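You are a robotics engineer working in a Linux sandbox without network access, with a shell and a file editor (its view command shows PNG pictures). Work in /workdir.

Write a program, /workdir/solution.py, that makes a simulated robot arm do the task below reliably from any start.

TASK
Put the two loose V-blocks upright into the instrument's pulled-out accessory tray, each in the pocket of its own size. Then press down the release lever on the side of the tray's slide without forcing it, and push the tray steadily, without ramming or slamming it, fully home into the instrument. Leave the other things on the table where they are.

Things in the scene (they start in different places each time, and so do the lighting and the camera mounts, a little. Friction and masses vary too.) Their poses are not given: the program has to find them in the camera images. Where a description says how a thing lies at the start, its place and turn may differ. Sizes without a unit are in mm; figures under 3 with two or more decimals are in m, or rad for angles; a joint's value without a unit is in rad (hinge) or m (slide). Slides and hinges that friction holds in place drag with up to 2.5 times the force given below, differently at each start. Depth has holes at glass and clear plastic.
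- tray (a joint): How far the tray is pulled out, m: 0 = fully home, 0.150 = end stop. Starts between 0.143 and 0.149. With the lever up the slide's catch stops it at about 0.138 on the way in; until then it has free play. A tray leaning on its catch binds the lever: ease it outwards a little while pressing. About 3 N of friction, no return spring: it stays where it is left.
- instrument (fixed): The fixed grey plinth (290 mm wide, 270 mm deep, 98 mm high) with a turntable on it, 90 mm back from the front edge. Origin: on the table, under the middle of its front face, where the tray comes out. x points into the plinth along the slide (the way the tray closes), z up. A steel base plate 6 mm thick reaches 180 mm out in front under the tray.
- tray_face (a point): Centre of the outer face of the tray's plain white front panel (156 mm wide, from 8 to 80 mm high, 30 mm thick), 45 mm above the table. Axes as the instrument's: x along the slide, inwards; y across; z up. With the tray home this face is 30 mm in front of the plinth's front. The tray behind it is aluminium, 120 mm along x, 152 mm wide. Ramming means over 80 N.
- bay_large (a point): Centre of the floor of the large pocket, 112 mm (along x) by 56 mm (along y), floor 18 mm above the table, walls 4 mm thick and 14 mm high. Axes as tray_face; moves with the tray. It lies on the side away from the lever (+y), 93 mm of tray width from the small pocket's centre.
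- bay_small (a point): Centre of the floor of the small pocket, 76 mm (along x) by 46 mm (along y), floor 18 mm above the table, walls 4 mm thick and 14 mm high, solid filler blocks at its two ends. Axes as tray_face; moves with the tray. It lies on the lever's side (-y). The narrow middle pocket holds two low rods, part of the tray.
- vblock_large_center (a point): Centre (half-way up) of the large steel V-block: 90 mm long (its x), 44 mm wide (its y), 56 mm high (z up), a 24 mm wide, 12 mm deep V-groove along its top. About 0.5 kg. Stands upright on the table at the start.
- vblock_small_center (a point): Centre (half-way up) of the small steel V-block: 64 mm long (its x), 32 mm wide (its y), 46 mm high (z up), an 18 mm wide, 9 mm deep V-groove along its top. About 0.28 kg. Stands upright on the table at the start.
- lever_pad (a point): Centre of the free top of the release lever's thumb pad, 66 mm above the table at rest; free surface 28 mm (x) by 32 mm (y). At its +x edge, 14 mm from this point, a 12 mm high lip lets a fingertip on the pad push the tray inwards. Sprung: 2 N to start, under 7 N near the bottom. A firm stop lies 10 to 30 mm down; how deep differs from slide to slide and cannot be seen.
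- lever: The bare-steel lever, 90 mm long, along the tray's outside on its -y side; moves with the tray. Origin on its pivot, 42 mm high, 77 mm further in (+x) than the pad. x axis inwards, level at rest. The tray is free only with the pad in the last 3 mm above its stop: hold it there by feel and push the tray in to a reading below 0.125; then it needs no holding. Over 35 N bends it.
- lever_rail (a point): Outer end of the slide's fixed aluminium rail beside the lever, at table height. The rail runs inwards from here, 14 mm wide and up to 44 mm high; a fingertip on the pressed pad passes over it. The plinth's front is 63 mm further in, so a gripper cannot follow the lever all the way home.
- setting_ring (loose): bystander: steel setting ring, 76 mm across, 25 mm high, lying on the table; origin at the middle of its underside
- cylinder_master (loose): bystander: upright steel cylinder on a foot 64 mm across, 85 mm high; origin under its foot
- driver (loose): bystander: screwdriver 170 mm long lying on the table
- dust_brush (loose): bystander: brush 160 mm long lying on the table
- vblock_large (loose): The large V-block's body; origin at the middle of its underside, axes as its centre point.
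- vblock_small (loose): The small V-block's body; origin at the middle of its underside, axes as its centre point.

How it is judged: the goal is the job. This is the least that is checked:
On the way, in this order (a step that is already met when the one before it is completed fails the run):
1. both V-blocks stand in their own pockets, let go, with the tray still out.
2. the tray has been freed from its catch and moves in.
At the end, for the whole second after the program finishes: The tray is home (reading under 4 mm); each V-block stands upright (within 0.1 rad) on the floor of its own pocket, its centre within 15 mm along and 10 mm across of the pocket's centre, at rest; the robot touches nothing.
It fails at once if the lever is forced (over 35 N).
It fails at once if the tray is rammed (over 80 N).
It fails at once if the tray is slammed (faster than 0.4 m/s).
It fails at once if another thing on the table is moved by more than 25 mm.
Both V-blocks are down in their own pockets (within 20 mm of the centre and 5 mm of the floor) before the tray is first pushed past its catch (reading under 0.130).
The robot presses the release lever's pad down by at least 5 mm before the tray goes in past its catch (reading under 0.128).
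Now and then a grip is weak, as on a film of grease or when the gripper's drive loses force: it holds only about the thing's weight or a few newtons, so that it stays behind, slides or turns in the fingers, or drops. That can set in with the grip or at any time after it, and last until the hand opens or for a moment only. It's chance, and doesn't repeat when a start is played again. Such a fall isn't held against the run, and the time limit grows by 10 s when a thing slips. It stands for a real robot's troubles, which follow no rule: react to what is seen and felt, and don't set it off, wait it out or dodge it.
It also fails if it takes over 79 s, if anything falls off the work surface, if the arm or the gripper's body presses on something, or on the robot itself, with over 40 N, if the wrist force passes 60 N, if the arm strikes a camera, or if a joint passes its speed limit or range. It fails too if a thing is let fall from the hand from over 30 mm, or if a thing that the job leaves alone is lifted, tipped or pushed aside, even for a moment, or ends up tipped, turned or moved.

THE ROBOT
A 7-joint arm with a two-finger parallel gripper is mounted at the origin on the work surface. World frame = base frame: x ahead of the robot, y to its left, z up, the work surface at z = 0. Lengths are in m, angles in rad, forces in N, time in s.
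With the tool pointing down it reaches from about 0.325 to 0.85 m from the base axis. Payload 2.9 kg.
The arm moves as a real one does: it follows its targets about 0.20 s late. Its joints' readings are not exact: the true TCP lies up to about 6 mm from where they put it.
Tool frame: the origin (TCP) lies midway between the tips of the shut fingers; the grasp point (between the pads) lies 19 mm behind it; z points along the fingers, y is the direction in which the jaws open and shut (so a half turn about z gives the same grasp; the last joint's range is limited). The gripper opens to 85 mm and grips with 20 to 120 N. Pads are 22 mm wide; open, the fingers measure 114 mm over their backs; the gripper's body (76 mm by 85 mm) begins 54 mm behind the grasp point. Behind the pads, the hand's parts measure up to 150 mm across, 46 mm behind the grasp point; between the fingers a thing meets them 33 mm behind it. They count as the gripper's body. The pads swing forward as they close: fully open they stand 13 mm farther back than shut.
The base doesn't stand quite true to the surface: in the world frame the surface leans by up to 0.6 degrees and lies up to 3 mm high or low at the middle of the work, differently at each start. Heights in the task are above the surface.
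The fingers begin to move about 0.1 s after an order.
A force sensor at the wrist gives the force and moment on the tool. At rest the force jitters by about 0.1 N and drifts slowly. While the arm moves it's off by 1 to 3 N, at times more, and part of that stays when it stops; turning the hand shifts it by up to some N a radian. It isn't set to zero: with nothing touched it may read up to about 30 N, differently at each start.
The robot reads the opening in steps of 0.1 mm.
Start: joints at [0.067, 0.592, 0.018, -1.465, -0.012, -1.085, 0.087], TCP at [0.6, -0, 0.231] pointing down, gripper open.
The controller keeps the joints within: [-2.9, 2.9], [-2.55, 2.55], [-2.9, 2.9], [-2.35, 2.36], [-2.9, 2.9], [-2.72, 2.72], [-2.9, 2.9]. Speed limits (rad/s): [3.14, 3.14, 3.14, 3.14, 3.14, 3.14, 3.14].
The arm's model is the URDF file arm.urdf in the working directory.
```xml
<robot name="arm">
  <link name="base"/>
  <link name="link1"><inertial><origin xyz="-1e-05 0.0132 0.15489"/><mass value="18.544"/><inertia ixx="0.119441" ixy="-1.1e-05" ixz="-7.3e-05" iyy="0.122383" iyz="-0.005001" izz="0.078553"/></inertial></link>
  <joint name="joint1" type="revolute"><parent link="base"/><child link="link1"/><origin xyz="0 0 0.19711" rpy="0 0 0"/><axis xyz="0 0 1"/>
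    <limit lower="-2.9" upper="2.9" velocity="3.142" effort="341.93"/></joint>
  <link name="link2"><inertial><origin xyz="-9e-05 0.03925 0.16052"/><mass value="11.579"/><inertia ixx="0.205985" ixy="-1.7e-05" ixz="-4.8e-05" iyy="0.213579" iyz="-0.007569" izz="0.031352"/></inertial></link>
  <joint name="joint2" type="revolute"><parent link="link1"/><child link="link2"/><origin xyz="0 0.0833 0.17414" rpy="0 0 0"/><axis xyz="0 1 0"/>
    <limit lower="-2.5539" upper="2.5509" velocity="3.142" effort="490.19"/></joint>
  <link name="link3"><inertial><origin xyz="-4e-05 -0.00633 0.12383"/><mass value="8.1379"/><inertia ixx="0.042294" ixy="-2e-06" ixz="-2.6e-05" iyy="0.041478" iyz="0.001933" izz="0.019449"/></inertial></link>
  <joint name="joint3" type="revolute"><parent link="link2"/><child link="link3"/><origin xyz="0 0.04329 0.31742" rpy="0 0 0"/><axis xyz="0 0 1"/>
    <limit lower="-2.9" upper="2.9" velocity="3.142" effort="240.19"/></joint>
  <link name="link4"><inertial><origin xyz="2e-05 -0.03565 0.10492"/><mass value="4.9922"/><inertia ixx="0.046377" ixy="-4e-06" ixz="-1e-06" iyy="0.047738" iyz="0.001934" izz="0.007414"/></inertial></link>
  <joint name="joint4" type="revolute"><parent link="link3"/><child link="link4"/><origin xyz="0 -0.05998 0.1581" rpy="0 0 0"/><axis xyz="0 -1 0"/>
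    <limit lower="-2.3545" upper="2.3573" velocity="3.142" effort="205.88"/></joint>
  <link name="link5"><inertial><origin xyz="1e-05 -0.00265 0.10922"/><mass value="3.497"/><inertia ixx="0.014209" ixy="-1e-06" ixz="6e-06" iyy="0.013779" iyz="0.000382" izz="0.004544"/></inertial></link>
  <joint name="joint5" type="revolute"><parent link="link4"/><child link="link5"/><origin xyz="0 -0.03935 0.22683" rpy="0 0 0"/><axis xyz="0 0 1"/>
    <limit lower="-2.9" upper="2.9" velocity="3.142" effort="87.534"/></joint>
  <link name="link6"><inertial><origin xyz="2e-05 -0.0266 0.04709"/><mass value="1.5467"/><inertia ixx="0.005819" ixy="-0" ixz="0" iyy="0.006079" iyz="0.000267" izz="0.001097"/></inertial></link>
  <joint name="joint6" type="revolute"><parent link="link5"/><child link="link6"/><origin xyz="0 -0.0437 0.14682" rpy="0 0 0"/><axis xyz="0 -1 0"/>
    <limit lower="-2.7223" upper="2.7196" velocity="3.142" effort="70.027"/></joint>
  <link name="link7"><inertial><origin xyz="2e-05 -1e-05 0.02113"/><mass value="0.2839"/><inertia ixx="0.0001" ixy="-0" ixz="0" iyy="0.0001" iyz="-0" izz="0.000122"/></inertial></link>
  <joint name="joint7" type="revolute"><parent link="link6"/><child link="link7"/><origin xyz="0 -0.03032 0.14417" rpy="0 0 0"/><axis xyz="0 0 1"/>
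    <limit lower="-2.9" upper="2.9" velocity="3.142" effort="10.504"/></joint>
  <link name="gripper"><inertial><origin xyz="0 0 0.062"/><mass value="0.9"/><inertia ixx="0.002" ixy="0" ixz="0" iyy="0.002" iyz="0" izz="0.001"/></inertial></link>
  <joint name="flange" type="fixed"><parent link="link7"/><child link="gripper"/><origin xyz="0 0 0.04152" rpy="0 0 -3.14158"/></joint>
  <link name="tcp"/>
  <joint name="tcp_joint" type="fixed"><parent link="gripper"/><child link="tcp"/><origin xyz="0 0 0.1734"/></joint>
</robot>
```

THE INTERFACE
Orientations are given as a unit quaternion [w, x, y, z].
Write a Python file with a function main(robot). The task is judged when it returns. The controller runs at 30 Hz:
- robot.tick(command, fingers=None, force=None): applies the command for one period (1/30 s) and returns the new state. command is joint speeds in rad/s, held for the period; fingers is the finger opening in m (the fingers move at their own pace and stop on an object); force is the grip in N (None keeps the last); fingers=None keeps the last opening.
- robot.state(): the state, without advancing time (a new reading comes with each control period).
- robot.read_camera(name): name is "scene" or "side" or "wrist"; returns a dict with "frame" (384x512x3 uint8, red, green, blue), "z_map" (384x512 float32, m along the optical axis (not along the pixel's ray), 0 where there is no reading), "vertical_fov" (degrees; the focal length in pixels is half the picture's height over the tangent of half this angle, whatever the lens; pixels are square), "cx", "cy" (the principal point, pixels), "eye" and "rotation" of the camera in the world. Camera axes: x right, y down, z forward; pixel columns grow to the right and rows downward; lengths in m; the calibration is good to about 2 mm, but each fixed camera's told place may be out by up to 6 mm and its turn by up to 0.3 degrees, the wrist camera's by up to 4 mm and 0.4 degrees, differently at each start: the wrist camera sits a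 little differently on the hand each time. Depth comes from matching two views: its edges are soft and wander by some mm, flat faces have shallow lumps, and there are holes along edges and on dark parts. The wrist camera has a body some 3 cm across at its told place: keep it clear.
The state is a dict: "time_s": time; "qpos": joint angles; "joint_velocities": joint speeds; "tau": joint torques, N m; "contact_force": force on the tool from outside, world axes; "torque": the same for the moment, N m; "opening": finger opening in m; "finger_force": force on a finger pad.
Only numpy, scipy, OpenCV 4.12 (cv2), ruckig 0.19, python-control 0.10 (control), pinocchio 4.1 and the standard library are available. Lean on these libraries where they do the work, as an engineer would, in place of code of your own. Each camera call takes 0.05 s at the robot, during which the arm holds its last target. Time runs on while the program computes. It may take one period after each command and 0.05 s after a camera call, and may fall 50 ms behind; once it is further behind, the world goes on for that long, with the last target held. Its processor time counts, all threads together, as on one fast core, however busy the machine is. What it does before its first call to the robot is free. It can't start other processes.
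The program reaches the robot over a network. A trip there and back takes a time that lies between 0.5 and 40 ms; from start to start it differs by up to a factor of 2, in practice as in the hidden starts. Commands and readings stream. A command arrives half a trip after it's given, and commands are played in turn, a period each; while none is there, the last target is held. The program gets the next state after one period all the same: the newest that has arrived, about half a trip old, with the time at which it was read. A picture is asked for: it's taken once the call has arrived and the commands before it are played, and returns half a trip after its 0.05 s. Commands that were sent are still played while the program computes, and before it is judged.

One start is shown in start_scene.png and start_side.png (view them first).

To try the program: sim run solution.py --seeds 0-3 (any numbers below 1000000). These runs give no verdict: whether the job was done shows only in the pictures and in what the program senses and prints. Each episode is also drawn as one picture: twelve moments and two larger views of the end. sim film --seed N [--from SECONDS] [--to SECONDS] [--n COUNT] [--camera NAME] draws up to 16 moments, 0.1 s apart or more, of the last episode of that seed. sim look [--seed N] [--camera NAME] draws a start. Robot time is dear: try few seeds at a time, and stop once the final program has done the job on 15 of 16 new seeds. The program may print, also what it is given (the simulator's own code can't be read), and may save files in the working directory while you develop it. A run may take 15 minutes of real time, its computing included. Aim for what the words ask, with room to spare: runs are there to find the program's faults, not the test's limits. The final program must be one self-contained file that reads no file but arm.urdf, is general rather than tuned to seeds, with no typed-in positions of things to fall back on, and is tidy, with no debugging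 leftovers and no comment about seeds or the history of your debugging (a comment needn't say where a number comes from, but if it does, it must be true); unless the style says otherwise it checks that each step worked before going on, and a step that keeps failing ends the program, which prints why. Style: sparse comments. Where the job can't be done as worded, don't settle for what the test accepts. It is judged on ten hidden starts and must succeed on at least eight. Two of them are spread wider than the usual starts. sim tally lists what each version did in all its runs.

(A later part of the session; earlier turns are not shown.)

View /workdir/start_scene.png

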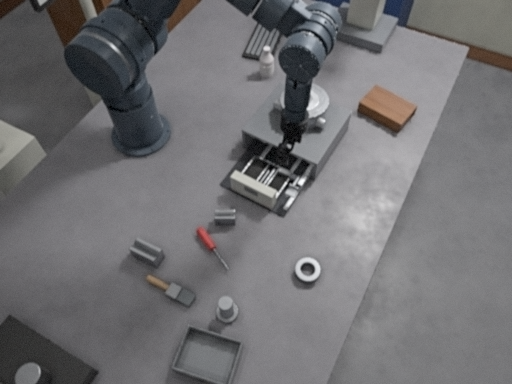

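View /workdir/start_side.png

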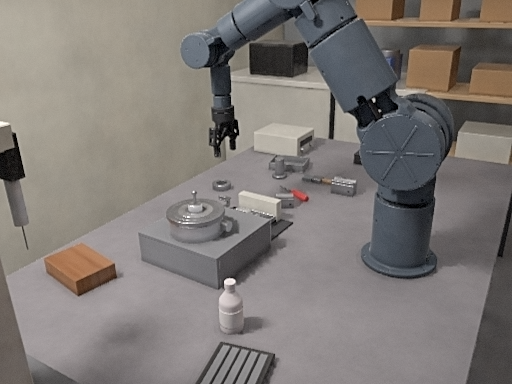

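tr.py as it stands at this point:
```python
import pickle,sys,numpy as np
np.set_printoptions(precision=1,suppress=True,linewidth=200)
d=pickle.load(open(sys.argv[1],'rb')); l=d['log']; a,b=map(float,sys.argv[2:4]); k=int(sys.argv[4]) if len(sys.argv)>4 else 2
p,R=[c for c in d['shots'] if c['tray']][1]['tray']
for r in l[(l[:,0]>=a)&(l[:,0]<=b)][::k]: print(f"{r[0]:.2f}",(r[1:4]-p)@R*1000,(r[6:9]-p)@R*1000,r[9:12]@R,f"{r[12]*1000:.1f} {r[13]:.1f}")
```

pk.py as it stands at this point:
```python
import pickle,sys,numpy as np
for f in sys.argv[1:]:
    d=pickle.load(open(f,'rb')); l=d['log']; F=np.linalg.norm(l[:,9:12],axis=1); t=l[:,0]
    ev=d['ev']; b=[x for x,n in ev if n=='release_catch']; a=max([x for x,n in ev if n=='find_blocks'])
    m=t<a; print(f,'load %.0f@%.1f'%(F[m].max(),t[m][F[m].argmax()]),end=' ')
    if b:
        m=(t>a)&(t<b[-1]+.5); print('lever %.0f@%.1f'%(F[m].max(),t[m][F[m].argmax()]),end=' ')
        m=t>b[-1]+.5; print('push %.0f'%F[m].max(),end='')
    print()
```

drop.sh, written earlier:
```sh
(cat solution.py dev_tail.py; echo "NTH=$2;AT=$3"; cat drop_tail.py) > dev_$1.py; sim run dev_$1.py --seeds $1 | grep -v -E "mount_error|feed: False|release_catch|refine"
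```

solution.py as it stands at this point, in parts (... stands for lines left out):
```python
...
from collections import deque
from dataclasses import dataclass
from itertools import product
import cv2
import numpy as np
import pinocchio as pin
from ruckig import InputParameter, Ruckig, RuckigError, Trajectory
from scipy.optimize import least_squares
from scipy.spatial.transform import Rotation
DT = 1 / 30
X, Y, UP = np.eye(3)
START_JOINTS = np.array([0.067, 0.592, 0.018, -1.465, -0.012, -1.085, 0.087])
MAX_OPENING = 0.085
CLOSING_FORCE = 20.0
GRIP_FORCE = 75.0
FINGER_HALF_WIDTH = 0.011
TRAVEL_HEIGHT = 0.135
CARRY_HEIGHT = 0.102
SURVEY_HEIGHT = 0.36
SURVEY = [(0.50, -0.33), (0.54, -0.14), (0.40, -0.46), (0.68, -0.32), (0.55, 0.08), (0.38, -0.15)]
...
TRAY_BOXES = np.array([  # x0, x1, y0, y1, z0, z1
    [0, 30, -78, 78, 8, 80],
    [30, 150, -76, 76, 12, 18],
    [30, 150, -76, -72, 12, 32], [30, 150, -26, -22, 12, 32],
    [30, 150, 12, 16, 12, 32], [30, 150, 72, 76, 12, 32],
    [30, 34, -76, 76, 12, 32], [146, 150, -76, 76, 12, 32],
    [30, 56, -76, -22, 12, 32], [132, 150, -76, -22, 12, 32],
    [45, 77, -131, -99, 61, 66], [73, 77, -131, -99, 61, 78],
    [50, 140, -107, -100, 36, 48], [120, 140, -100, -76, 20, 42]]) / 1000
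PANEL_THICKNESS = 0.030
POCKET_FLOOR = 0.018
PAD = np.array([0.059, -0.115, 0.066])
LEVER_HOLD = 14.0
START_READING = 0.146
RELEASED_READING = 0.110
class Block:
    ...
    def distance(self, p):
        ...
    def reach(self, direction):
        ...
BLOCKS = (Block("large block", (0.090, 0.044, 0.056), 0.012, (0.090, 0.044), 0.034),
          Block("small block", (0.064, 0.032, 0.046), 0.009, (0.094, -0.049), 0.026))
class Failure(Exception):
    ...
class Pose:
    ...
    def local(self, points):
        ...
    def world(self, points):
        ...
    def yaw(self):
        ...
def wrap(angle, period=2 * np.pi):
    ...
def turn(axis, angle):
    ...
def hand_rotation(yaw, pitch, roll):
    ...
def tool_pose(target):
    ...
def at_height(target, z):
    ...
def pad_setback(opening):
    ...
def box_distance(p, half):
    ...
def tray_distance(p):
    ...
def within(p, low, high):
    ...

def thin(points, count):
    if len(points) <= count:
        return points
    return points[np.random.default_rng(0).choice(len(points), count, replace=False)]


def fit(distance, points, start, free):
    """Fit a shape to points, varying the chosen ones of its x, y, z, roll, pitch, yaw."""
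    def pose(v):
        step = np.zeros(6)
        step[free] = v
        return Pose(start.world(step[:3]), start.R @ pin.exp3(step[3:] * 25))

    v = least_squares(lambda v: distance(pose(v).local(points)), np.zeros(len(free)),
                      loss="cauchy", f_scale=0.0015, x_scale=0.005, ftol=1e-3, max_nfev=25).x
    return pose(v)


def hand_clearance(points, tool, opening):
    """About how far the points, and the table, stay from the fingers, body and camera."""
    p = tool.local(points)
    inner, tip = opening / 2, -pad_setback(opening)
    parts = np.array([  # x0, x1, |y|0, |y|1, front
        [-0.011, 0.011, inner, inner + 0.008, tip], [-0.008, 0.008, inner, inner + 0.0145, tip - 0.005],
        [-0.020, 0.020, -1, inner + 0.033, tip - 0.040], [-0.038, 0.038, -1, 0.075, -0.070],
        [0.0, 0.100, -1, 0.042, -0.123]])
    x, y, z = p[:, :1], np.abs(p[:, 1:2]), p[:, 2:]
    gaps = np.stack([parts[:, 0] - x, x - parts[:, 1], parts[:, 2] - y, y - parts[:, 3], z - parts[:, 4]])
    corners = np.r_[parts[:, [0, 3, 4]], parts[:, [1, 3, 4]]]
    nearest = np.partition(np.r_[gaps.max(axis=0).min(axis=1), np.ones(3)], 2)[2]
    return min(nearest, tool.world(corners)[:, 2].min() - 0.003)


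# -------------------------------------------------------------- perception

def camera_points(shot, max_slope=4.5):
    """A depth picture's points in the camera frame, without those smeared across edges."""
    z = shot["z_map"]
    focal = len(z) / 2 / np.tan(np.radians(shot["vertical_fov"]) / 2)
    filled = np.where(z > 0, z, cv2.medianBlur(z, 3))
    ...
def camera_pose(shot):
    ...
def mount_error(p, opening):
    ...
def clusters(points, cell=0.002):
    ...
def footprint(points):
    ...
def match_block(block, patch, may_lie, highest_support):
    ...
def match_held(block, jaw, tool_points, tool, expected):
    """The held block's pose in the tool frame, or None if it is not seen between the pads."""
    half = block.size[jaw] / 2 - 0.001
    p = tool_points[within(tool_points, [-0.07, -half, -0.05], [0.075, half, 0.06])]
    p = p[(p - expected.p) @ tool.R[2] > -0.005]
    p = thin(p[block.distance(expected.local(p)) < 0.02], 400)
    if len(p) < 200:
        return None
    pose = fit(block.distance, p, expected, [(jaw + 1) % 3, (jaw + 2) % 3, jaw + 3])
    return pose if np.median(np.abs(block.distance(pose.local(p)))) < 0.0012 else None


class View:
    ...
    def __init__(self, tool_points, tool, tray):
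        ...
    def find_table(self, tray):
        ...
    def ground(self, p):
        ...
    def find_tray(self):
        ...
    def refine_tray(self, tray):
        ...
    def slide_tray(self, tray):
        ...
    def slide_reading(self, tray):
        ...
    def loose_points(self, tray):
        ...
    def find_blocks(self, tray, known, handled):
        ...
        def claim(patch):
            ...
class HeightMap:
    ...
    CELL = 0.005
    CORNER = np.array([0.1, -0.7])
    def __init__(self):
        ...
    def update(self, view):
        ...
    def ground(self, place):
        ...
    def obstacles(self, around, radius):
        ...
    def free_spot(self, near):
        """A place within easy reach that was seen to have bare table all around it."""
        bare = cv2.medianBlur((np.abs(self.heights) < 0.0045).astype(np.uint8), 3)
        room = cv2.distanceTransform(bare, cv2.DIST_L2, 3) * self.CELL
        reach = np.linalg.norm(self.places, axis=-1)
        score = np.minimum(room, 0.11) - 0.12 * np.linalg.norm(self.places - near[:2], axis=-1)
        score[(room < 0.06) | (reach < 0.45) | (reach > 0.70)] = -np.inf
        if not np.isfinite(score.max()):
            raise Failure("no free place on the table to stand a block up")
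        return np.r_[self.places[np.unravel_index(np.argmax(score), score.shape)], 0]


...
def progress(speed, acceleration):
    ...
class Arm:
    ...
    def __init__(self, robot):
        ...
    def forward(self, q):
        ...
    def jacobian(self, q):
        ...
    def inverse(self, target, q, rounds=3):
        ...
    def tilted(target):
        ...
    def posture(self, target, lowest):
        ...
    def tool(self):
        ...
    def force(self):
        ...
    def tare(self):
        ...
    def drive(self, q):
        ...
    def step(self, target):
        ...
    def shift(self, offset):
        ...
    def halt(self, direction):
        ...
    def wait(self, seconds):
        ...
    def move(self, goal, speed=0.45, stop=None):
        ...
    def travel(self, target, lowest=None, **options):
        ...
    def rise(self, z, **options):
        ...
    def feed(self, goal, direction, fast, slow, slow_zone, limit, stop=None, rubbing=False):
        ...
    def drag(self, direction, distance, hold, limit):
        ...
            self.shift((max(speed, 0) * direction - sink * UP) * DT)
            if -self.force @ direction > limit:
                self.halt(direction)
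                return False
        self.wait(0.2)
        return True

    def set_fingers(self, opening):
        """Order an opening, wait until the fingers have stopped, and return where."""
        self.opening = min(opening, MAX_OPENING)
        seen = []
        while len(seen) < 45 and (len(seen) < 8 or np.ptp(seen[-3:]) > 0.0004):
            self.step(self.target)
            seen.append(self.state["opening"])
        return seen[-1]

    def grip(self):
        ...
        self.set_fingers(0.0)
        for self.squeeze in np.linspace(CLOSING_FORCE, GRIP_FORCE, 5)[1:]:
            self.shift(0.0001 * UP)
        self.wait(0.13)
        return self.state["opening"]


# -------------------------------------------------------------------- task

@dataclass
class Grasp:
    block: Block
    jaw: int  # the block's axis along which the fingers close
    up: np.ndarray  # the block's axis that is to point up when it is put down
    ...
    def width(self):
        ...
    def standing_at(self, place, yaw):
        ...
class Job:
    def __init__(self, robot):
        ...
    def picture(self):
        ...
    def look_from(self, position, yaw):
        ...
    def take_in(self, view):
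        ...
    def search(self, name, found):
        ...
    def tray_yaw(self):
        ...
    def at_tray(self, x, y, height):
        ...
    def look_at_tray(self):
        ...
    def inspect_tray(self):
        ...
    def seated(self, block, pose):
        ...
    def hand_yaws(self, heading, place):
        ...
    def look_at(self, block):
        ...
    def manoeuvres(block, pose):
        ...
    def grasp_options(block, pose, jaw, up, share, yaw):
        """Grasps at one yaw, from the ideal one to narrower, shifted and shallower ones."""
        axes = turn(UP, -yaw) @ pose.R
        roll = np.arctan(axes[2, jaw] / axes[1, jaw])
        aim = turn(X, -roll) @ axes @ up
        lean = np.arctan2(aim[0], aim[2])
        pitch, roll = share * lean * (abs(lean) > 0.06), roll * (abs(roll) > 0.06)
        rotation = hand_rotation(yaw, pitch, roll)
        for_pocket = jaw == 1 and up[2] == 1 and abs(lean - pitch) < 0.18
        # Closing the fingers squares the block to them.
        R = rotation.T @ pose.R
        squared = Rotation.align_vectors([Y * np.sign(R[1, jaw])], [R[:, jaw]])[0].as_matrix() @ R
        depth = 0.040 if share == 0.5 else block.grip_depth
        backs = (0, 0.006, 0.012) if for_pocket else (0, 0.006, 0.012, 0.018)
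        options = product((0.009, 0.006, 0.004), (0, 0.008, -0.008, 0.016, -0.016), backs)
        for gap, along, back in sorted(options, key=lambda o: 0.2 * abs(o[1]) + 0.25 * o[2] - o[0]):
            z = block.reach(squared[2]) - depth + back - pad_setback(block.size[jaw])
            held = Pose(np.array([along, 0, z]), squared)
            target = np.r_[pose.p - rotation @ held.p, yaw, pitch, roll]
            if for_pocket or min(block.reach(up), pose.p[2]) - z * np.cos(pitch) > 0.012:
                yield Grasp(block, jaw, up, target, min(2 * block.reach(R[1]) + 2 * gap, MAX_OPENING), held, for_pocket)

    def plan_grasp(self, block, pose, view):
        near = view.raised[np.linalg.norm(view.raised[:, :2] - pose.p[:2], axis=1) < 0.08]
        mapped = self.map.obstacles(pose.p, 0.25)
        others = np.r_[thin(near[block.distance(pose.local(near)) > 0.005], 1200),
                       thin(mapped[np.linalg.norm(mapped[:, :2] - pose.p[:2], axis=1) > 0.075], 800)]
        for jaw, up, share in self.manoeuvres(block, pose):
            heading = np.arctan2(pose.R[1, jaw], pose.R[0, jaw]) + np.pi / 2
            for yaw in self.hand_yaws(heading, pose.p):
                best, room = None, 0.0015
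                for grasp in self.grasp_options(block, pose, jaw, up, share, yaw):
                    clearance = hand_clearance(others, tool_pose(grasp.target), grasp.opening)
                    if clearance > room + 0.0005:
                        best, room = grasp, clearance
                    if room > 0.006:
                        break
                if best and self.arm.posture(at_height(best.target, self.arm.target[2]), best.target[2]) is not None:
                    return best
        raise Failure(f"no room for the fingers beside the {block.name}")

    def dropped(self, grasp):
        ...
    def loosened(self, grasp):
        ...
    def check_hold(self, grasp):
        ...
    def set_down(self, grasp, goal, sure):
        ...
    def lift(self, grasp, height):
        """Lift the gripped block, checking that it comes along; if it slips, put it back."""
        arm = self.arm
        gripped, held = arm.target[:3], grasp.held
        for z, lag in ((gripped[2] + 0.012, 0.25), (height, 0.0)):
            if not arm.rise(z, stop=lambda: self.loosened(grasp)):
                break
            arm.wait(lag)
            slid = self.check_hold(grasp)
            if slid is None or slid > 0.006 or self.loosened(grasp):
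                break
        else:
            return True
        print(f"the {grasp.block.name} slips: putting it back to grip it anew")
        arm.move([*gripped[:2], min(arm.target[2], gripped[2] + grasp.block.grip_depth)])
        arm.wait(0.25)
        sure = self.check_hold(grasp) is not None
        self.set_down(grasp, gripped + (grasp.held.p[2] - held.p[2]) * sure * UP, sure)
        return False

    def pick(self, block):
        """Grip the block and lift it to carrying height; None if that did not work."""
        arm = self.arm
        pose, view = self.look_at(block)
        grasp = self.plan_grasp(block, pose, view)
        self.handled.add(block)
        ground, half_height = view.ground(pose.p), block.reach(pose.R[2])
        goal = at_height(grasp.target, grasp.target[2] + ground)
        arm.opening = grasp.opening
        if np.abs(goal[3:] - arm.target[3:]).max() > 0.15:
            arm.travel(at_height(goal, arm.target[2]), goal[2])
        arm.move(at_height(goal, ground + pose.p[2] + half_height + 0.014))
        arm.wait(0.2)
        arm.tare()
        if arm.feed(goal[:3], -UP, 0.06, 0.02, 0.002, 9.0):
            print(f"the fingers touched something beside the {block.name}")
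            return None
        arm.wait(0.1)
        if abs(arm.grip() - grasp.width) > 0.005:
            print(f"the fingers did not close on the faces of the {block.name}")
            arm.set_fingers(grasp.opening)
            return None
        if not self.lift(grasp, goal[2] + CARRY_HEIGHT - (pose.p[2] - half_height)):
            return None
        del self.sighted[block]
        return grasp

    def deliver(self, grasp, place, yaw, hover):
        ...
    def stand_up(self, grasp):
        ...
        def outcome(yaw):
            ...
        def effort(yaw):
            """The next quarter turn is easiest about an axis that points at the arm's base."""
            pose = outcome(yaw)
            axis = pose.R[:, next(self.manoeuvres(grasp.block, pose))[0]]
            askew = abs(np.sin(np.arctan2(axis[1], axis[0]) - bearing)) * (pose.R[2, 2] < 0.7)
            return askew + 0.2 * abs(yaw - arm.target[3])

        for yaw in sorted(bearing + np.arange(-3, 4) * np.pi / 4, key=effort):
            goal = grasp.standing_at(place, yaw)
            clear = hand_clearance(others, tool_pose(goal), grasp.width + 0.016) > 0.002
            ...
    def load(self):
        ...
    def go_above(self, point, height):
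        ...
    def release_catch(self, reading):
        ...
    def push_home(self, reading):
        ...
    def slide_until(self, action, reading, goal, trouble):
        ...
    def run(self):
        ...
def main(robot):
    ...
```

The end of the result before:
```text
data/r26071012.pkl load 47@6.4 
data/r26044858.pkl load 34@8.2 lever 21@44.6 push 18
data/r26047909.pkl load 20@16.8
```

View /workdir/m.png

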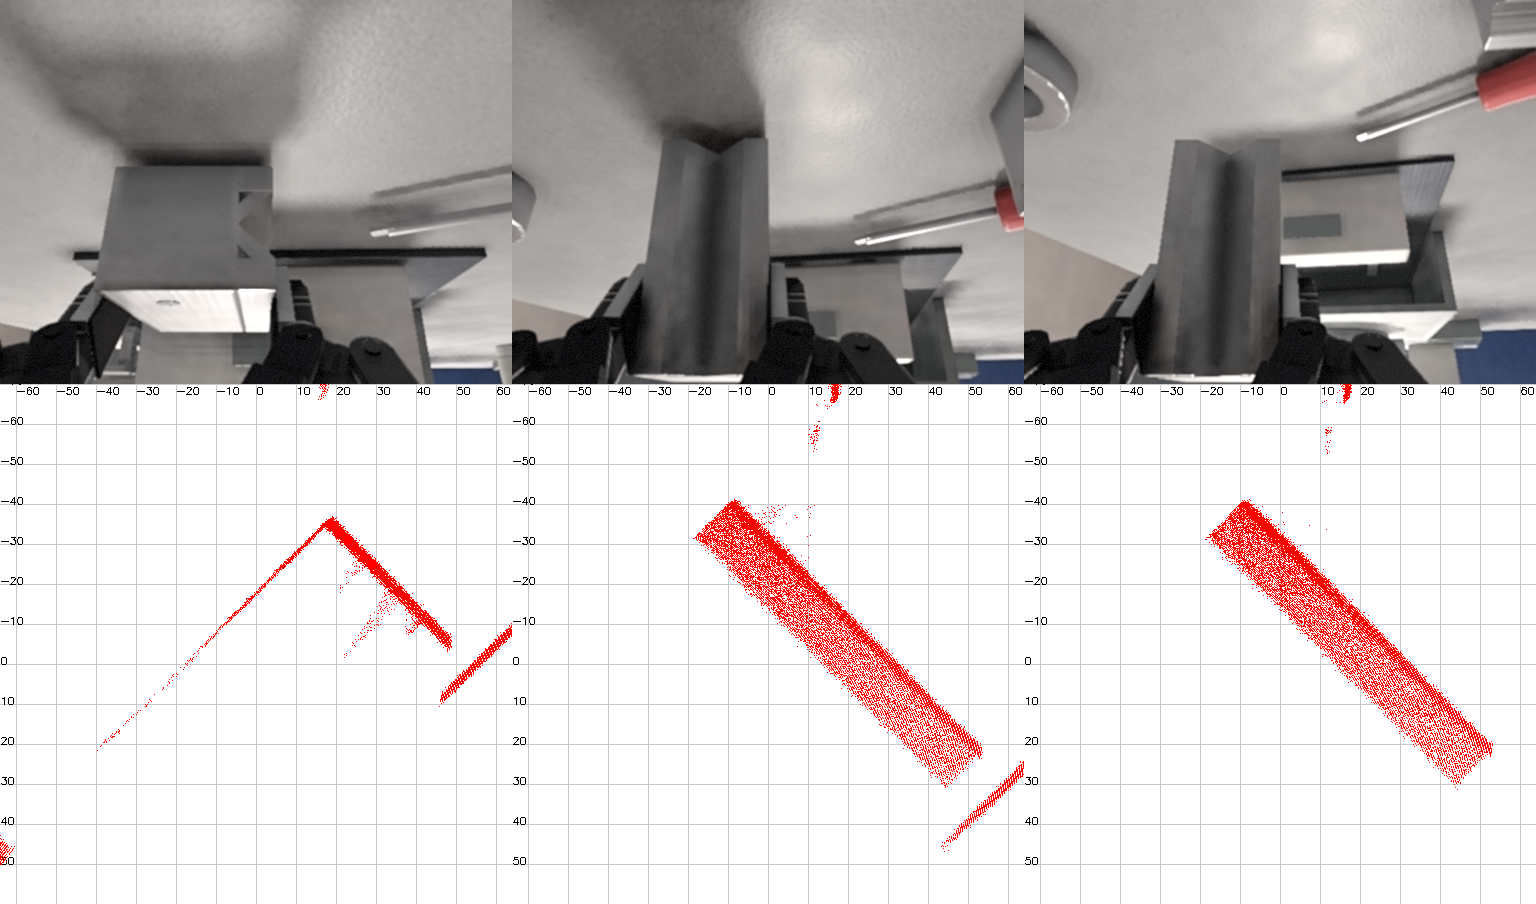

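```bash
cd /workdir; python3 tr.py data/r26071012.pkl 5.6 6.9 1; python3 tr.py data/r26044858.pkl 7.5 8.4 1
```

```text
5.62 [-173.8  -45.1   20.8] [-173.7  -44.7   23.7] [-0.2 -0.2  0.3] 62.2 0.0
5.66 [-173.8  -45.1   20.8] [-173.7  -44.7   22.8] [-0.2 -0.2 -0. ] 62.2 0.0
5.69 [-173.8  -45.1   20.8] [-173.7  -44.7   22.1] [-0.1 -0.4  0. ] 62.2 0.0
5.72 [-173.8  -45.1   20.8] [-173.7  -44.8   21.6] [-0.3 -0.5  0.4] 62.2 0.0
5.76 [-173.8  -45.1   20.8] [-173.7  -44.9   21.4] [-0.3 -0.4  0.4] 62.2 0.0
5.79 [-173.8  -45.1   20.8] [-173.8  -45.    21.3] [-0.2 -0.3  0.2] 58.8 0.0
5.83 [-173.8  -45.1   20.8] [-173.8  -45.1   21.1] [-0.3 -0.4  0.5] 54.0 0.0
5.86 [-173.8  -45.1   20.8] [-173.8  -45.1   20.9] [-0.6 -0.3  0.6] 49.1 0.0
5.89 [-173.8  -45.1   20.8] [-174.   -45.2   20.6] [-3.6 -2.9  2.6] 44.2 2.1
5.92 [-173.8  -45.1   20.8] [-174.   -45.5   20.8] [-1.1 -2.9 -3.2] 43.8 21.8
5.96 [-173.8  -45.1   20.8] [-174.   -45.4   20.7] [1.2 0.3 9.2] 43.8 23.2
5.99 [-173.8  -45.1   20.9] [-174.   -45.5   20.7] [ 1.4 -0.6 14.4] 43.7 36.0
6.03 [-173.8  -45.1   21. ] [-174.   -45.5   20.8] [ 2.6  0.6 16.2] 43.5 50.0
6.06 [-173.8  -45.1   21.1] [-174.   -45.5   20.8] [ 2.6  0.9 17. ] 43.4 61.9
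6.09 [-173.8  -45.1   21.2] [-174.   -45.5   20.8] [ 3.3  1.7 21.3] 43.2 75.5
6.12 [-173.8  -45.1   21.2] [-174.   -45.5   20.8] [ 3.7  2.1 23.8] 43.2 75.4
6.16 [-173.8  -45.1   21.2] [-174.   -45.5   20.8] [ 4.4  2.3 26.9] 43.2 75.7
6.19 [-173.8  -45.1   21.2] [-174.   -45.5   20.8] [ 4.7  2.8 29.3] 43.2 76.0
6.22 [-173.8  -45.1   21.2] [-174.   -45.5   20.8] [ 5.2  3.  31.7] 43.2 76.3
6.26 [-173.8  -45.1   21.3] [-174.   -45.5   20.8] [ 5.5  3.2 34.4] 43.2 76.6
6.29 [-173.8  -45.1   21.7] [-174.   -45.5   20.8] [ 6.   3.7 36.8] 43.2 76.9
6.33 [-173.8  -45.1   22.7] [-174.   -45.5   20.8] [ 6.4  3.9 39.3] 43.2 77.2
6.36 [-173.8  -45.1   24.4] [-174.   -45.5   20.8] [ 6.9  4.3 41.7] 43.2 77.5
6.39 [-173.8  -45.1   26.6] [-174.   -45.5   20.8] [ 7.4  4.5 43.9] 43.2 77.8
6.42 [-173.8  -45.1   28.8] [-174.   -45.4   20.8] [ 7.7  4.8 45.7] 43.2 78.1
6.46 [-173.8  -45.1   30.8] [-174.   -45.4   20.8] [ 6.8  4.2 41.2] 43.2 77.9
6.49 [-173.8  -45.1   32.3] [-174.   -45.4   20.8] [ 4.8  2.3 30.5] 43.2 76.7
6.53 [-173.8  -45.1   33. ] [-174.   -45.4   20.8] [ 2.2 -0.6 16.1] 43.2 75.0
6.56 [-173.8  -45.1   33.2] [-174.   -45.3   20.9] [-0.8 -3.3  1.5] 43.2 75.7
6.59 [-173.8  -45.1   33.2] [-173.8  -44.4   21. ] [-0.3 -0.6 -2.8] 43.2 76.2
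6.62 [-173.8  -45.1   33.2] [-173.7  -43.7   21.3] [-0.3  1.3 -4.8] 43.2 76.5
6.66 [-173.8  -45.1   33.2] [-173.7  -44.    22.2] [-0.4  0.4 -5.1] 43.2 76.5
6.69 [-173.8  -45.1   33.2] [-173.8  -44.7   23.5] [-0.1 -0.6 -5.1] 43.2 76.5
6.72 [-173.8  -45.1   33.2] [-173.9  -45.2   25. ] [ 0.3 -0.9 -4.4] 43.2 76.5
6.76 [-173.8  -45.1   33.2] [-174.   -45.2   26.6] [-0. -1. -4.] 43.2 76.5
6.79 [-173.8  -45.1   33.2] [-174.   -45.1   28. ] [ 0.1 -0.3 -3.9] 43.2 76.5
6.83 [-173.8  -45.1   33.2] [-174.   -45.2   29.2] [-0.  -0.3 -3.7] 43.2 76.5
6.86 [-173.8  -45.1   33.2] [-174.1  -45.7   30.3] [-0.1 -0.5 -3.8] 43.2 76.5
7.51 [-230.5   -3.4   20.8] [-230.5   -3.4   21.2] [-0.3  0.   0.4] 58.5 0.0
7.54 [-230.5   -3.4   20.8] [-230.6   -3.6   21.2] [-0.3 -0.1  0.5] 53.8 0.0
7.58 [-230.5   -3.4   20.8] [-230.6   -3.6   21.1] [-0.4 -0.1  0.4] 48.8 0.0
7.61 [-230.5   -3.4   20.8] [-230.8   -3.7   20.9] [-1.7 -2.8  9.2] 43.9 7.1
7.64 [-230.5   -3.4   20.8] [-230.8   -3.9   21. ] [-1.2 -2.2 -0.5] 43.8 22.6
7.67 [-230.5   -3.4   20.8] [-230.8   -3.9   21. ] [ 1.1 -0.6 12.2] 43.8 24.1
7.71 [-230.5   -3.4   20.9] [-230.8   -4.    21. ] [ 0.6 -0.8  8.3] 43.7 36.4
7.74 [-230.5   -3.4   21. ] [-230.8   -4.    21.1] [ 1.4 -0.2 11.1] 43.5 49.9
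7.78 [-230.5   -3.4   21.1] [-230.8   -4.    21.1] [ 1.7 -0.3 12.2] 43.4 62.5
7.81 [-230.5   -3.4   21.2] [-230.8   -4.    21.1] [ 2.5  0.2 15.7] 43.2 76.3
7.84 [-230.5   -3.4   21.2] [-230.8   -4.    21.1] [ 2.9  0.6 17.2] 43.2 76.1
7.88 [-230.5   -3.4   21.2] [-230.8   -4.    21.1] [ 3.2  0.8 19.4] 43.2 76.3
7.91 [-230.5   -3.4   21.2] [-230.8   -4.    21.1] [ 3.4  1.  20.8] 43.2 76.6
7.94 [-230.5   -3.4   21.2] [-230.8   -4.    21.1] [ 3.8  1.1 22.5] 43.2 76.8
7.97 [-230.5   -3.4   21.3] [-230.8   -4.    21.1] [ 4.1  1.3 24.2] 43.2 77.0
8.01 [-230.5   -3.4   21.6] [-230.8   -4.    21.1] [ 4.5  1.5 25.7] 43.2 77.2
8.04 [-230.5   -3.4   22.6] [-230.8   -4.    21.1] [ 4.8  1.6 27.3] 43.2 77.4
8.07 [-230.5   -3.4   24.4] [-230.8   -4.    21.1] [ 5.1  1.8 28.9] 43.2 77.6
8.11 [-230.5   -3.4   26.5] [-230.8   -3.9   21.1] [ 5.5  1.9 30.4] 43.2 77.7
8.14 [-230.5   -3.4   28.8] [-230.8   -3.9   21.1] [ 5.9  2.  31.9] 43.2 77.9
8.18 [-230.5   -3.4   30.8] [-230.8   -3.9   21.1] [ 6.3  2.1 33.2] 43.2 78.0
8.21 [-230.5   -3.4   32.3] [-230.8   -4.    21.1] [ 6.1  2.2 32.3] 43.2 78.0
8.24 [-230.5   -3.4   33. ] [-230.8   -3.9   21.1] [ 4.   1.4 23. ] 43.2 77.3
8.28 [-230.5   -3.4   33.2] [-230.8   -3.9   21.2] [ 1.2 -0.4  8.9] 43.2 75.6
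8.31 [-230.5   -3.4   33.2] [-230.7   -3.8   21.2] [-0.8 -1.5 -2.5] 43.2 76.3
8.34 [-230.5   -3.4   33.2] [-230.4   -3.    21.4] [ 0.3  0.8 -5.1] 43.2 76.6
8.38 [-230.5   -3.4   33.2] [-230.3   -2.9   22. ] [ 0.3  1.3 -5. ] 43.2 76.6
```

```bash
cd /workdir; python3 - <<'E'
s=open('solution.py').read()
def rep(a,b,n=1):
    global s
    assert s.count(a)>=1,a
    s=s.replace(a,b)
def between(a,b,new):
    global s
    i=s.index(a); j=s.index(b,i); s=s[:i]+new+s[j:]
between('    def set_fingers','# -------------------------------------------------------------------- task','''    def ease_up(self, speed=0.0):
        """One period of giving way upwards to what presses from below."""
        self.shift((speed + 0.0006 * np.clip(self.force[2] - 3.0, 0, 30)) * DT * UP)

    def set_fingers(self, opening, rise=0.0):
        """Order an opening and wait until the fingers have stopped."""
        self.opening = min(opening, MAX_OPENING)
        seen = []
        while len(seen) < 45 and (len(seen) < 8 or np.ptp(seen[-3:]) > 0.0006):
            self.ease_up(rise)
            seen.append(self.state["opening"])

    def grip(self):
        """Close gently and rise a little, as the pads swing forward on closing; returns the opening."""
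        self.squeeze = CLOSING_FORCE
        self.set_fingers(0.0, rise=0.006)
        for force in np.linspace(CLOSING_FORCE, GRIP_FORCE, 5)[[1, 2, 3, 4, 4]]:
            self.squeeze = force
            self.ease_up(0.008)
        return self.state["opening"]


''')
rep('''def fit(distance, points, start, free):
    """Fit a shape to points, varying the chosen ones of its x, y, z, roll, pitch, yaw."""''','''def fit(distance, points, start, free):
    """Fit a shape to points, varying the chosen ones of its x, y, z, roll, pitch, yaw.

    A weak pull towards the start settles what the points leave open.
    """''')
rep("lambda v: distance(pose(v).local(points)), np.zeros","lambda v: np.r_[distance(pose(v).local(points)), 0.15 * v], np.zeros")
rep("    p = p[(p - expected.p) @ tool.R[2] > -0.005]\n","    p = p[(p - expected.p) @ tool.R[2] > 0.002 - block.reach(tool.R[2] @ expected.R)]\n")
between("            if for_pocket or min(","    def plan_grasp",'''            grasp = Grasp(block, jaw, up, target, min(2 * (block.reach(R[1]) + gap), MAX_OPENING), held, for_pocket)
            ends = target, grasp.standing_at(np.zeros(3), yaw)
            if min(table_clearance(tool_pose(end), grasp.width) for end in ends) > 0.006:
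                yield grasp

''')
between('def hand_clearance','# -------------------------------------------------------------- perception','''def hand_parts(opening):
    """Pads, fingers, knuckles, body and camera in the tool frame: x0, x1, |y|0, |y|1, front."""
    inner, tip = opening / 2, -pad_setback(opening)
    return np.array([[-0.011, 0.011, inner, inner + 0.008, tip],
                     [-0.008, 0.008, inner, inner + 0.0145, tip - 0.005],
                     [-0.020, 0.020, -1, inner + 0.033, tip - 0.040],
                     [-0.038, 0.038, -1, 0.075, -0.070],
                     [0.0, 0.100, -1, 0.042, -0.123]])


def hand_clearance(points, tool, opening):
    """About how far the points stay from the hand, a stray one or two aside."""
    p, parts = tool.local(points), hand_parts(opening)
    x, y, z = p[:, :1], np.abs(p[:, 1:2]), p[:, 2:]
    gaps = np.stack([parts[:, 0] - x, x - parts[:, 1], parts[:, 2] - y, y - parts[:, 3], z - parts[:, 4]])
    return np.partition(np.r_[gaps.max(axis=0).min(axis=1), np.ones(3)], 2)[2]


def table_clearance(tool, opening):
    parts = hand_parts(opening)
    corners = np.vstack([parts[:, [x, 3, 4]] * [1, side, 1] for x in (0, 1) for side in (1, -1)])
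    return tool.world(corners)[:, 2].min()


''')
between("        score = np.minimum(room","        if not np.isfinite",'''        score = (np.minimum(room, 0.13) - 0.1 * np.linalg.norm(self.places - near[:2], axis=-1)
                 - 0.5 * np.maximum(np.abs(reach - 0.56) - 0.04, 0))
        score[(room < 0.06) | (reach < 0.44) | (reach > 0.68)] = -np.inf
''')
rep("            clear = hand_clearance(others, tool_pose(goal), grasp.width + 0.016) > 0.002","            clear = hand_clearance(others, tool_pose(goal), grasp.width + 0.016) > 0.005")
rep("gripped, held = arm.target[:3], grasp.held","gripped, held = arm.tool.p, grasp.held")
rep('''        arm.move([*gripped[:2], min(arm.target[2], gripped[2] + grasp.block.grip_depth)])
''','''        arm.move(at_height(arm.target, min(arm.target[2], gripped[2] + grasp.block.grip_depth)))
''')
rep("(gripped[2] + 0.012, 0.25)","(arm.target[2] + 0.010, 0.25)")
rep("        arm.wait(0.1)\n        if abs(arm.grip()","        arm.wait(0.07)\n        if abs(arm.grip()")
open('solution.py','w').write(s)
E
sh drop.sh 9 2 0.0 > o1.txt & sh drop.sh 2 1 -0.05 > o2.txt & sh drop.sh 14 2 -0.2 >o3.txt & wait; cat o1.txt o2.txt o3.txt | cut -c1-190; python3 pk.py $(grep -h -o 'data/r.*pkl' o?.txt)
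```

```text
seed 9: stopped at 79.00 s: out of time (79.0 s, 0.7 s of it while the program computed)
  peaks (forces smoothed over 0.04 s; joint_speed as a share of its limit): {'wrist_N': 20.8, 'joint_speed': 0.58}
  printed:
      0.0 find_blocks: l P[ 507.8 -103.9   27.8] yaw117.7 tilt0.3 T[-119.4   18.2   27.8]
      1.9 find_blocks: 
      3.4 find_blocks: l P[ 505.7 -103.5   27.7] yaw117.4 tilt0.2 T[-118.5   20.7   27.7]
      3.4 plan_grasp: jaw1 up[0. 0. 1.] tgt[ 505.7 -103.5   19.4][-62.6   0.    0. ] open62 held[ 0.   0.  -8.3] pocket=True
      6.4 match_held: P[-0.5  0.  -6.6] yaw180.0 tilt0.8
      7.2 match_held: P[-0.5  0.  -6.7] yaw180.0 tilt0.7
      9.3 match_held: P[-0.4  0.  -6.7] yaw180.0 tilt0.6
     11.2 feed: True left [ 0.   0.1 -4.4] F[-2.3  0.7  8.6]
     13.3 find_blocks: l P[461.3 101.6  45.6] yaw96.1 tilt0.2 T[90.2 43.5 45.6]
     15.4 find_blocks: s P[ 353.3 -341.3   22.7] yaw115.1 tilt0.7 T[-338.7  198.1   22.7]
     16.8 find_blocks: s P[ 353.4 -340.4   23. ] yaw115.6 tilt0.7 T[-337.7  197.9   23. ]
     16.8 plan_grasp: jaw1 up[0. 0. 1.] tgt[ 353.4 -340.4   19. ][-64.4  -0.    0. ] open51 held[ 0.  0. -4.] pocket=True
     19.8 match_held: P[-0.5 -0.  -2.1] yaw180.0 tilt0.7
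     20.5 match_held: P[-0.3 -0.  -2.2] yaw180.0 tilt0.7
    DROP at 22.0583 0.0032458103865737054
     22.6 match_held: None
    the small block fell from the hand
     24.1 find_blocks: l P[461.3 101.3  45.6] yaw96.2 tilt0.3 T[89.  44.2 45.6] | s P[566.7 132.3  51.3] yaw17.7 tilt89.9 T[109.9 -63.6  51.3]
     25.2 find_blocks: l P[461.6  98.9  45.6] yaw96.1 tilt0.1 T[86.6 44.1 45.6] | s P[566.6 132.9  51.2] yaw16.6 tilt89.7 T[110.5 -63.6  51.2]
     25.2 plan_grasp: jaw2 up[1. 0. 0.] tgt[566.6 132.9  62.4][17.  0.  0.] open64 held[ 0.   0.  11.2] pocket=False
     29.8 match_held: P[-1.1 -0.  13.3] yaw0.0 tilt90.0
     30.5 match_held: P[-1.2 -0.  13.3] yaw0.0 tilt90.0
     33.6 match_held: P[-1.3 -0.  13.3] yaw0.0 tilt90.0
     35.3 feed: True left [-2.1  0.4 -3.8] F[-1.5 -1.   9.6]
     39.4 find_blocks: s P[ 583.5 -118.5   31.6] yaw-12.6 tilt89.8 T[-141.3  -56.7   31.6]
     39.4 plan_grasp: jaw1 up[0. 0. 1.] tgt[ 584.3 -119.8   30. ][-56.3 -45.1   0. ] open50 held[ 0.   0.  -2.2] pocket=False
     43.9 match_held: P[-3.3 -0.  -2.7] yaw180.0 tilt45.0
     44.6 match_held: P[-3.3 -0.  -2.7] yaw180.0 tilt44.9
     47.5 match_held: P[-3.1 -0.  -2.6] yaw180.0 tilt45.3
     49.1 feed: True left [ 0.2  0.1 -4. ] F[-0.1 -0.4  8.6]
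     51.8 find_blocks: s P[ 494.4 -339.5   22.7] yaw101.2 tilt0.2 T[-352.9   52.9   22.7]
     51.8 plan_grasp: jaw1 up[0. 0. 1.] tgt[ 494.4 -339.5   18.6][-78.8   0.    0. ] open50 held[ 0.   0.  -4.1] pocket=True
     54.7 match_held: P[-0.8  0.  -2.5] yaw-180.0 tilt0.8
     55.4 match_held: P[-0.8  0.  -2.4] yaw-180.0 tilt0.8
     58.2 match_held: P[-0.7  0.  -2.5] yaw-180.0 tilt0.9
     60.1 feed: True left [ 0.   0.1 -4.4] F[-2.1  0.6  6.2]
     62.1 find_blocks: l P[461.3 101.6  45.7] yaw96.0 tilt0.5 T[90.6 43.3 45.7] | s P[553.8 114.6  40.7] yaw95.5 tilt0.2 T[ 93.5 -50.1  40.7]
     66.9 feed: True left [  0.4  -5.  -25.7] F[-2.5 -3.3 13.2]
     69.9 drag: True
     72.1 slide_reading: 107.8
     78.7 feed: True left [1.4 9.7 1.5] F[  3.6 -17.5  -3.1]
    dips []
    log data/r26225197.pkl
seed 9 drawn, picture: /workdir/pics/film_40_9.png
1 run
seed 2: stopped at 89.00 s: out of time (89.0 s, 0.6 s of it while the program computed)
  peaks (forces smoothed over 0.04 s; joint_speed as a share of its limit): {'wrist_N': 30.02, 'joint_speed': 0.66}
  printed:
      0.0 find_blocks: l P[ 589.5 -226.4   27.9] yaw37.5 tilt0.5 T[-173.   -45.4   27.9]
      2.1 find_blocks: 
      3.6 find_blocks: l P[ 589.4 -226.6   27.9] yaw38.5 tilt0.2 T[-173.8  -45.1   27.9]
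      3.6 plan_grasp: jaw1 up[0. 0. 1.] tgt[ 589.4 -226.6   19.5][-141.5   -0.     0. ] open62 held[ 0.   0.  -8.4] pocket=True
      6.7 match_held: P[-0.5 -0.  -7.1] yaw-180.0 tilt0.3
    the large block slips: putting it back to grip it anew
      7.0 match_held: P[-0.8  0.  -2.7] yaw-180.0 tilt0.4
      8.2 feed: True left [ 0.1  0.1 -5.1] F[ 0.5 -0.3  1.9]
      8.2 feed: True left [ 0.   0.3 -5.1] F[-1.1  1.4  8.2]
      9.8 find_blocks: l P[ 589.8 -226.9   27.9] yaw38.5 tilt0.5 T[-174.1  -45.6   27.9]
      9.8 plan_grasp: jaw1 up[0. 0. 1.] tgt[ 589.8 -226.9   19.5][-141.5    0.     0. ] open62 held[ 0.   0.  -8.4] pocket=True
     12.8 match_held: P[-0.5  0.  -7. ] yaw180.0 tilt0.2
     13.6 match_held: P[-0.5  0.  -7.1] yaw180.0 tilt0.2
    DROP at 14.6583 -0.03871930424685705
     15.2 match_held: None
    the large block fell from the hand
     16.6 find_blocks: l P[514.9 115.9  51.7] yaw138.7 tilt28.1 T[150.1  86.6  51.7]
     18.3 find_blocks: l P[516.  117.4  51.8] yaw138.3 tilt28.3 T[151.9  85.8  51.8]
     18.3 plan_grasp: jaw1 up[-1. -0. -0.] tgt[537.1  98.5  68. ][-42.   30.8  -0. ] open57 held[-16.    0.   28.5] pocket=False
    the large block slips: putting it back to grip it anew
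     22.1 match_held: P[-12.7  -0.   32.3] yaw-180.0 tilt58.8
     25.1 find_blocks: l P[516.9 118.1  51.6] yaw137.7 tilt27.9 T[152.7  85.1  51.6]
     25.1 plan_grasp: jaw1 up[-1. -0. -0.] tgt[537.7  98.9  67.8][-42.8  31.   -0. ] open53 held[-16.    0.   28.5] pocket=False
     29.0 match_held: P[-17.8   0.   29.9] yaw180.0 tilt59.2
     29.7 match_held: P[ 4.8  0.  34.5] yaw180.0 tilt78.9
     32.5 match_held: P[ 4.8  0.  34.5] yaw180.0 tilt79.2
     33.7 feed: True left [ 0.1  0.5 -7.4] F[-1.4  0.   7.2]
     35.7 find_blocks: l P[ 578.8 -121.7   44.8] yaw-140.7 tilt89.9 T[-72.5 -18.2  44.8]
     35.7 plan_grasp: jaw1 up[0. 0. 1.] tgt[ 577.3 -128.    51.3][-102.9   45.    -0. ] open62 held[0.  0.  9.1] pocket=False
     39.8 match_held: P[ 0.3 -0.   8.8] yaw0.0 tilt45.0
     40.5 match_held: P[ 0.3 -0.   8.8] yaw0.0 tilt45.0
     44.5 match_held: P[ 0.6 -0.   9.4] yaw0.0 tilt45.2
     46.3 feed: True left [-0.6 -0.4 -3. ] F[-1.6 -0.8  7.7]
     51.6 find_blocks: s P[ 413.  -209.7   22.8] yaw166.0 tilt0.9 T[-188.4  129.4   22.8] | l P[ 516.6 -195.3   27.9] yaw24.0 tilt0.1 T[-155.8   30.    27.9]
     51.6 plan_grasp: jaw1 up[0. 0. 1.] tgt[ 516.6 -195.3   19.4][-156.    0.   -0.] open62 held[ 0.   0.  -8.5] pocket=True
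     54.6 match_held: P[-0.7 -0.  -6.9] yaw-180.0 tilt0.3
     55.4 match_held: P[-0.7 -0.  -7. ] yaw-180.0 tilt0.3
     57.7 match_held: P[-0.6 -0.  -7.1] yaw-180.0 tilt0.5
     59.5 feed: True left [-0.3 -0.1 -5.2] F[-1.8  0.8  5.6]
     61.5 find_blocks: l P[546.2  49.7  45.8] yaw80.0 tilt0.3 T[90.9 44.4 45.8]
     63.4 find_blocks: s P[ 413.5 -211.1   23. ] yaw165.7 tilt1.2 T[-189.   130.1   23. ]
     63.4 plan_grasp: jaw1 up[0. 0. 1.] tgt[ 413.5 -211.1   19.1][-14.4   0.    0. ] open51 held[ 0.   0.  -3.9] pocket=True
     66.4 match_held: P[ 3.1 -0.  -2.9] yaw180.0 tilt0.6
     67.2 match_held: P[ 3.1 -0.  -2.9] yaw180.0 tilt0.4
     69.8 match_held: P[ 3.1 -0.  -2.9] yaw180.0 tilt0.5
     71.5 feed: True left [ 0.2  0.1 -6.1] F[-2.1  0.9  5.2]
     73.5 find_blocks: l P[545.9  48.8  45.7] yaw79.9 tilt0.3 T[90.  44.3 45.7] | s P[638.4  35.7  41.1] yaw79.7 tilt0.3 T[ 93.2 -49.1  41.1]
     80.2 feed: True left [ -1.   -3.9 -11.9] F[-2.  -1.4 12.6]
     83.4 drag: True
     85.8 slide_reading: 110.9
    dips [np.float64(6.6), np.float64(21.7)]
    log data/r26237786.pkl
seed 2 drawn, picture: /workdir/pics/film_39_2.png
1 run
seed 14: stopped at 79.00 s: out of time (79.0 s, 0.89 s of it while the program computed)
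  peaks (forces smoothed over 0.04 s; joint_speed as a share of its limit): {'wrist_N': 39.67, 'joint_speed': 0.53}
  printed:
      0.0 find_blocks: 
      1.9 find_blocks: 
      4.0 find_blocks: s P[ 373.2 -255.8   22.9] yaw140.7 tilt1.0 T[-266.9  182.7   22.9] | l P[ 644.7 -327.3   28. ] yaw160.4 tilt0.7 T[-375.3  -76.3   28. ]
      5.6 find_blocks: l P[ 643.4 -324.8   28. ] yaw160.7 tilt0.4 T[-372.7  -75.3   28. ]
      5.6 plan_grasp: jaw1 up[0. 0. 1.] tgt[ 643.4 -324.8   19.5][-19.3  -0.    0. ] open62 held[ 0.   0.  -8.5] pocket=True
      8.6 match_held: P[-1.  -0.  -7.5] yaw-180.0 tilt0.6
      9.4 match_held: P[-1.1 -0.  -7.6] yaw-180.0 tilt0.7
     12.1 match_held: P[-0.9 -0.  -7.6] yaw-180.0 tilt0.9
     13.8 feed: True left [-0.   0.1 -5.1] F[-1.6 -0.2  7.8]
     15.9 find_blocks: l P[461.1 116.6  46. ] yaw98.1 tilt0.3 T[89.2 44.1 46. ]
     17.9 find_blocks: s P[ 372.3 -254.7   22.9] yaw140.9 tilt0.6 T[-267.   181.6   22.9]
     17.9 plan_grasp: jaw1 up[0. 0. 1.] tgt[ 372.3 -254.7   18.9][-39.  -0.   0.] open50 held[ 0.  0. -4.] pocket=True
     20.8 match_held: P[ 0.2 -0.  -2.9] yaw-180.0 tilt1.0
     21.6 match_held: P[ 0.3 -0.  -2.8] yaw-180.0 tilt0.6
    DROP at 22.4083 -0.19635813115812978
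     23.0 match_held: P[-11.1  -0.  -13.7] yaw0.0 tilt89.0
    the small block fell from the hand
     24.4 find_blocks: l P[461.1 117.   46. ] yaw98.2 tilt0.5 T[89.5 44.3 46. ]
     26.1 find_blocks: l P[462.1 113.4  45.8] yaw97.1 tilt0.1 T[85.8 43.9 45.8]
     27.1 find_blocks: 
     28.9 find_blocks: 
     30.4 find_blocks: 
     32.3 find_blocks: l P[462.1 114.9  45.8] yaw98.1 tilt0.4 T[87.3 43.7 45.8] | s P[521.6   7.5  16. ] yaw8.9 tilt89.7 T[-27.1  -1.   16. ]
     34.2 find_blocks: s P[523.6   6.   16. ] yaw9.1 tilt90.0 T[-28.9  -2.7  16. ]
     34.2 plan_grasp: jaw0 up[0. 0. 1.] tgt[522.8  10.7  11.1][-80.9  45.   -0. ] open82 held[ 0.   0.  -6.8] pocket=False
     38.3 match_held: None
    the small block slips: putting it back to grip it anew
     38.6 match_held: None
     39.7 feed: True left [  2.5  -2.4 -11.7] F[ 0.6 -2.2 10. ]
     42.4 find_blocks: s P[522.3   7.3  18.8] yaw7.2 tilt81.9 T[-27.4  -1.6  18.8]
     42.4 plan_grasp: jaw0 up[-0. -1. -0.] tgt[523.3  -0.6  23.5][-82.8   0.   -0. ] open82 held[-8.   0.   4.7] pocket=False
     46.9 match_held: P[-9.7 -0.   5.7] yaw-90.0 tilt83.0
     47.7 match_held: P[-9.2 -0.   5.8] yaw-90.0 tilt83.0
     50.0 match_held: P[-9.4 -0.   5.8] yaw-90.0 tilt82.8
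     51.2 feed: True left [ 0.4 -0.  -6.9] F[-0.7  1.7  6.1]
     54.1 find_blocks: s P[ 482.1 -287.3   15.9] yaw150.1 tilt89.9 T[-314.    77.7   15.9]
     54.1 plan_grasp: jaw0 up[0. 0. 1.] tgt[ 479.7 -291.5   11.1][-119.9  -45.     0. ] open82 held[ 0.   0.  -6.8] pocket=False
     59.0 match_held: P[-1.6  0.  -6.9] yaw90.0 tilt45.0
     59.8 match_held: P[-1.4 -0.  -6.6] yaw90.0 tilt45.1
     62.9 match_held: P[-2.1 -0.  -6.6] yaw90.0 tilt44.2
     64.5 feed: True left [-0.  -0.4 -4.7] F[-0.7  0.9  6.1]
     67.5 find_blocks: s P[ 198.  -479.2   22.9] yaw157.3 tilt0.2 T[-466.1  384.8   22.9]
     67.5 plan_grasp: jaw1 up[0. 0. 1.] tgt[ 198.  -479.2   18.9][-22.7  -0.   -0. ] open50 held[ 0.  0. -4.] pocket=True
     70.4 match_held: P[ 0.5  0.  -2.9] yaw-180.0 tilt0.7
     71.2 match_held: P[ 0.6  0.  -2.9] yaw-180.0 tilt0.6
     74.6 match_held: P[ 0.7  0.  -2.9] yaw-180.0 tilt0.6
     76.3 feed: True left [ 0.2  0.2 -5.9] F[-2.7  0.5  8.7]
     78.4 find_blocks: l P[461.  116.6  46. ] yaw97.9 tilt0.2 T[89.7 44.2 46. ] | s P[553.  133.2  40.9] yaw98.3 tilt0.7 T[ 93.6 -49.3  40.9]
    dips []
    log data/r26224031.pkl
seed 14 drawn, picture: /workdir/pics/film_38_14.png
1 run
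data/r26225197.pkl load 21@11.4 lever 21@69.6 push 19
data/r26237786.pkl load 31@6.2 lever 23@82.4 push 9
data/r26224031.pkl load 42@46.3
```

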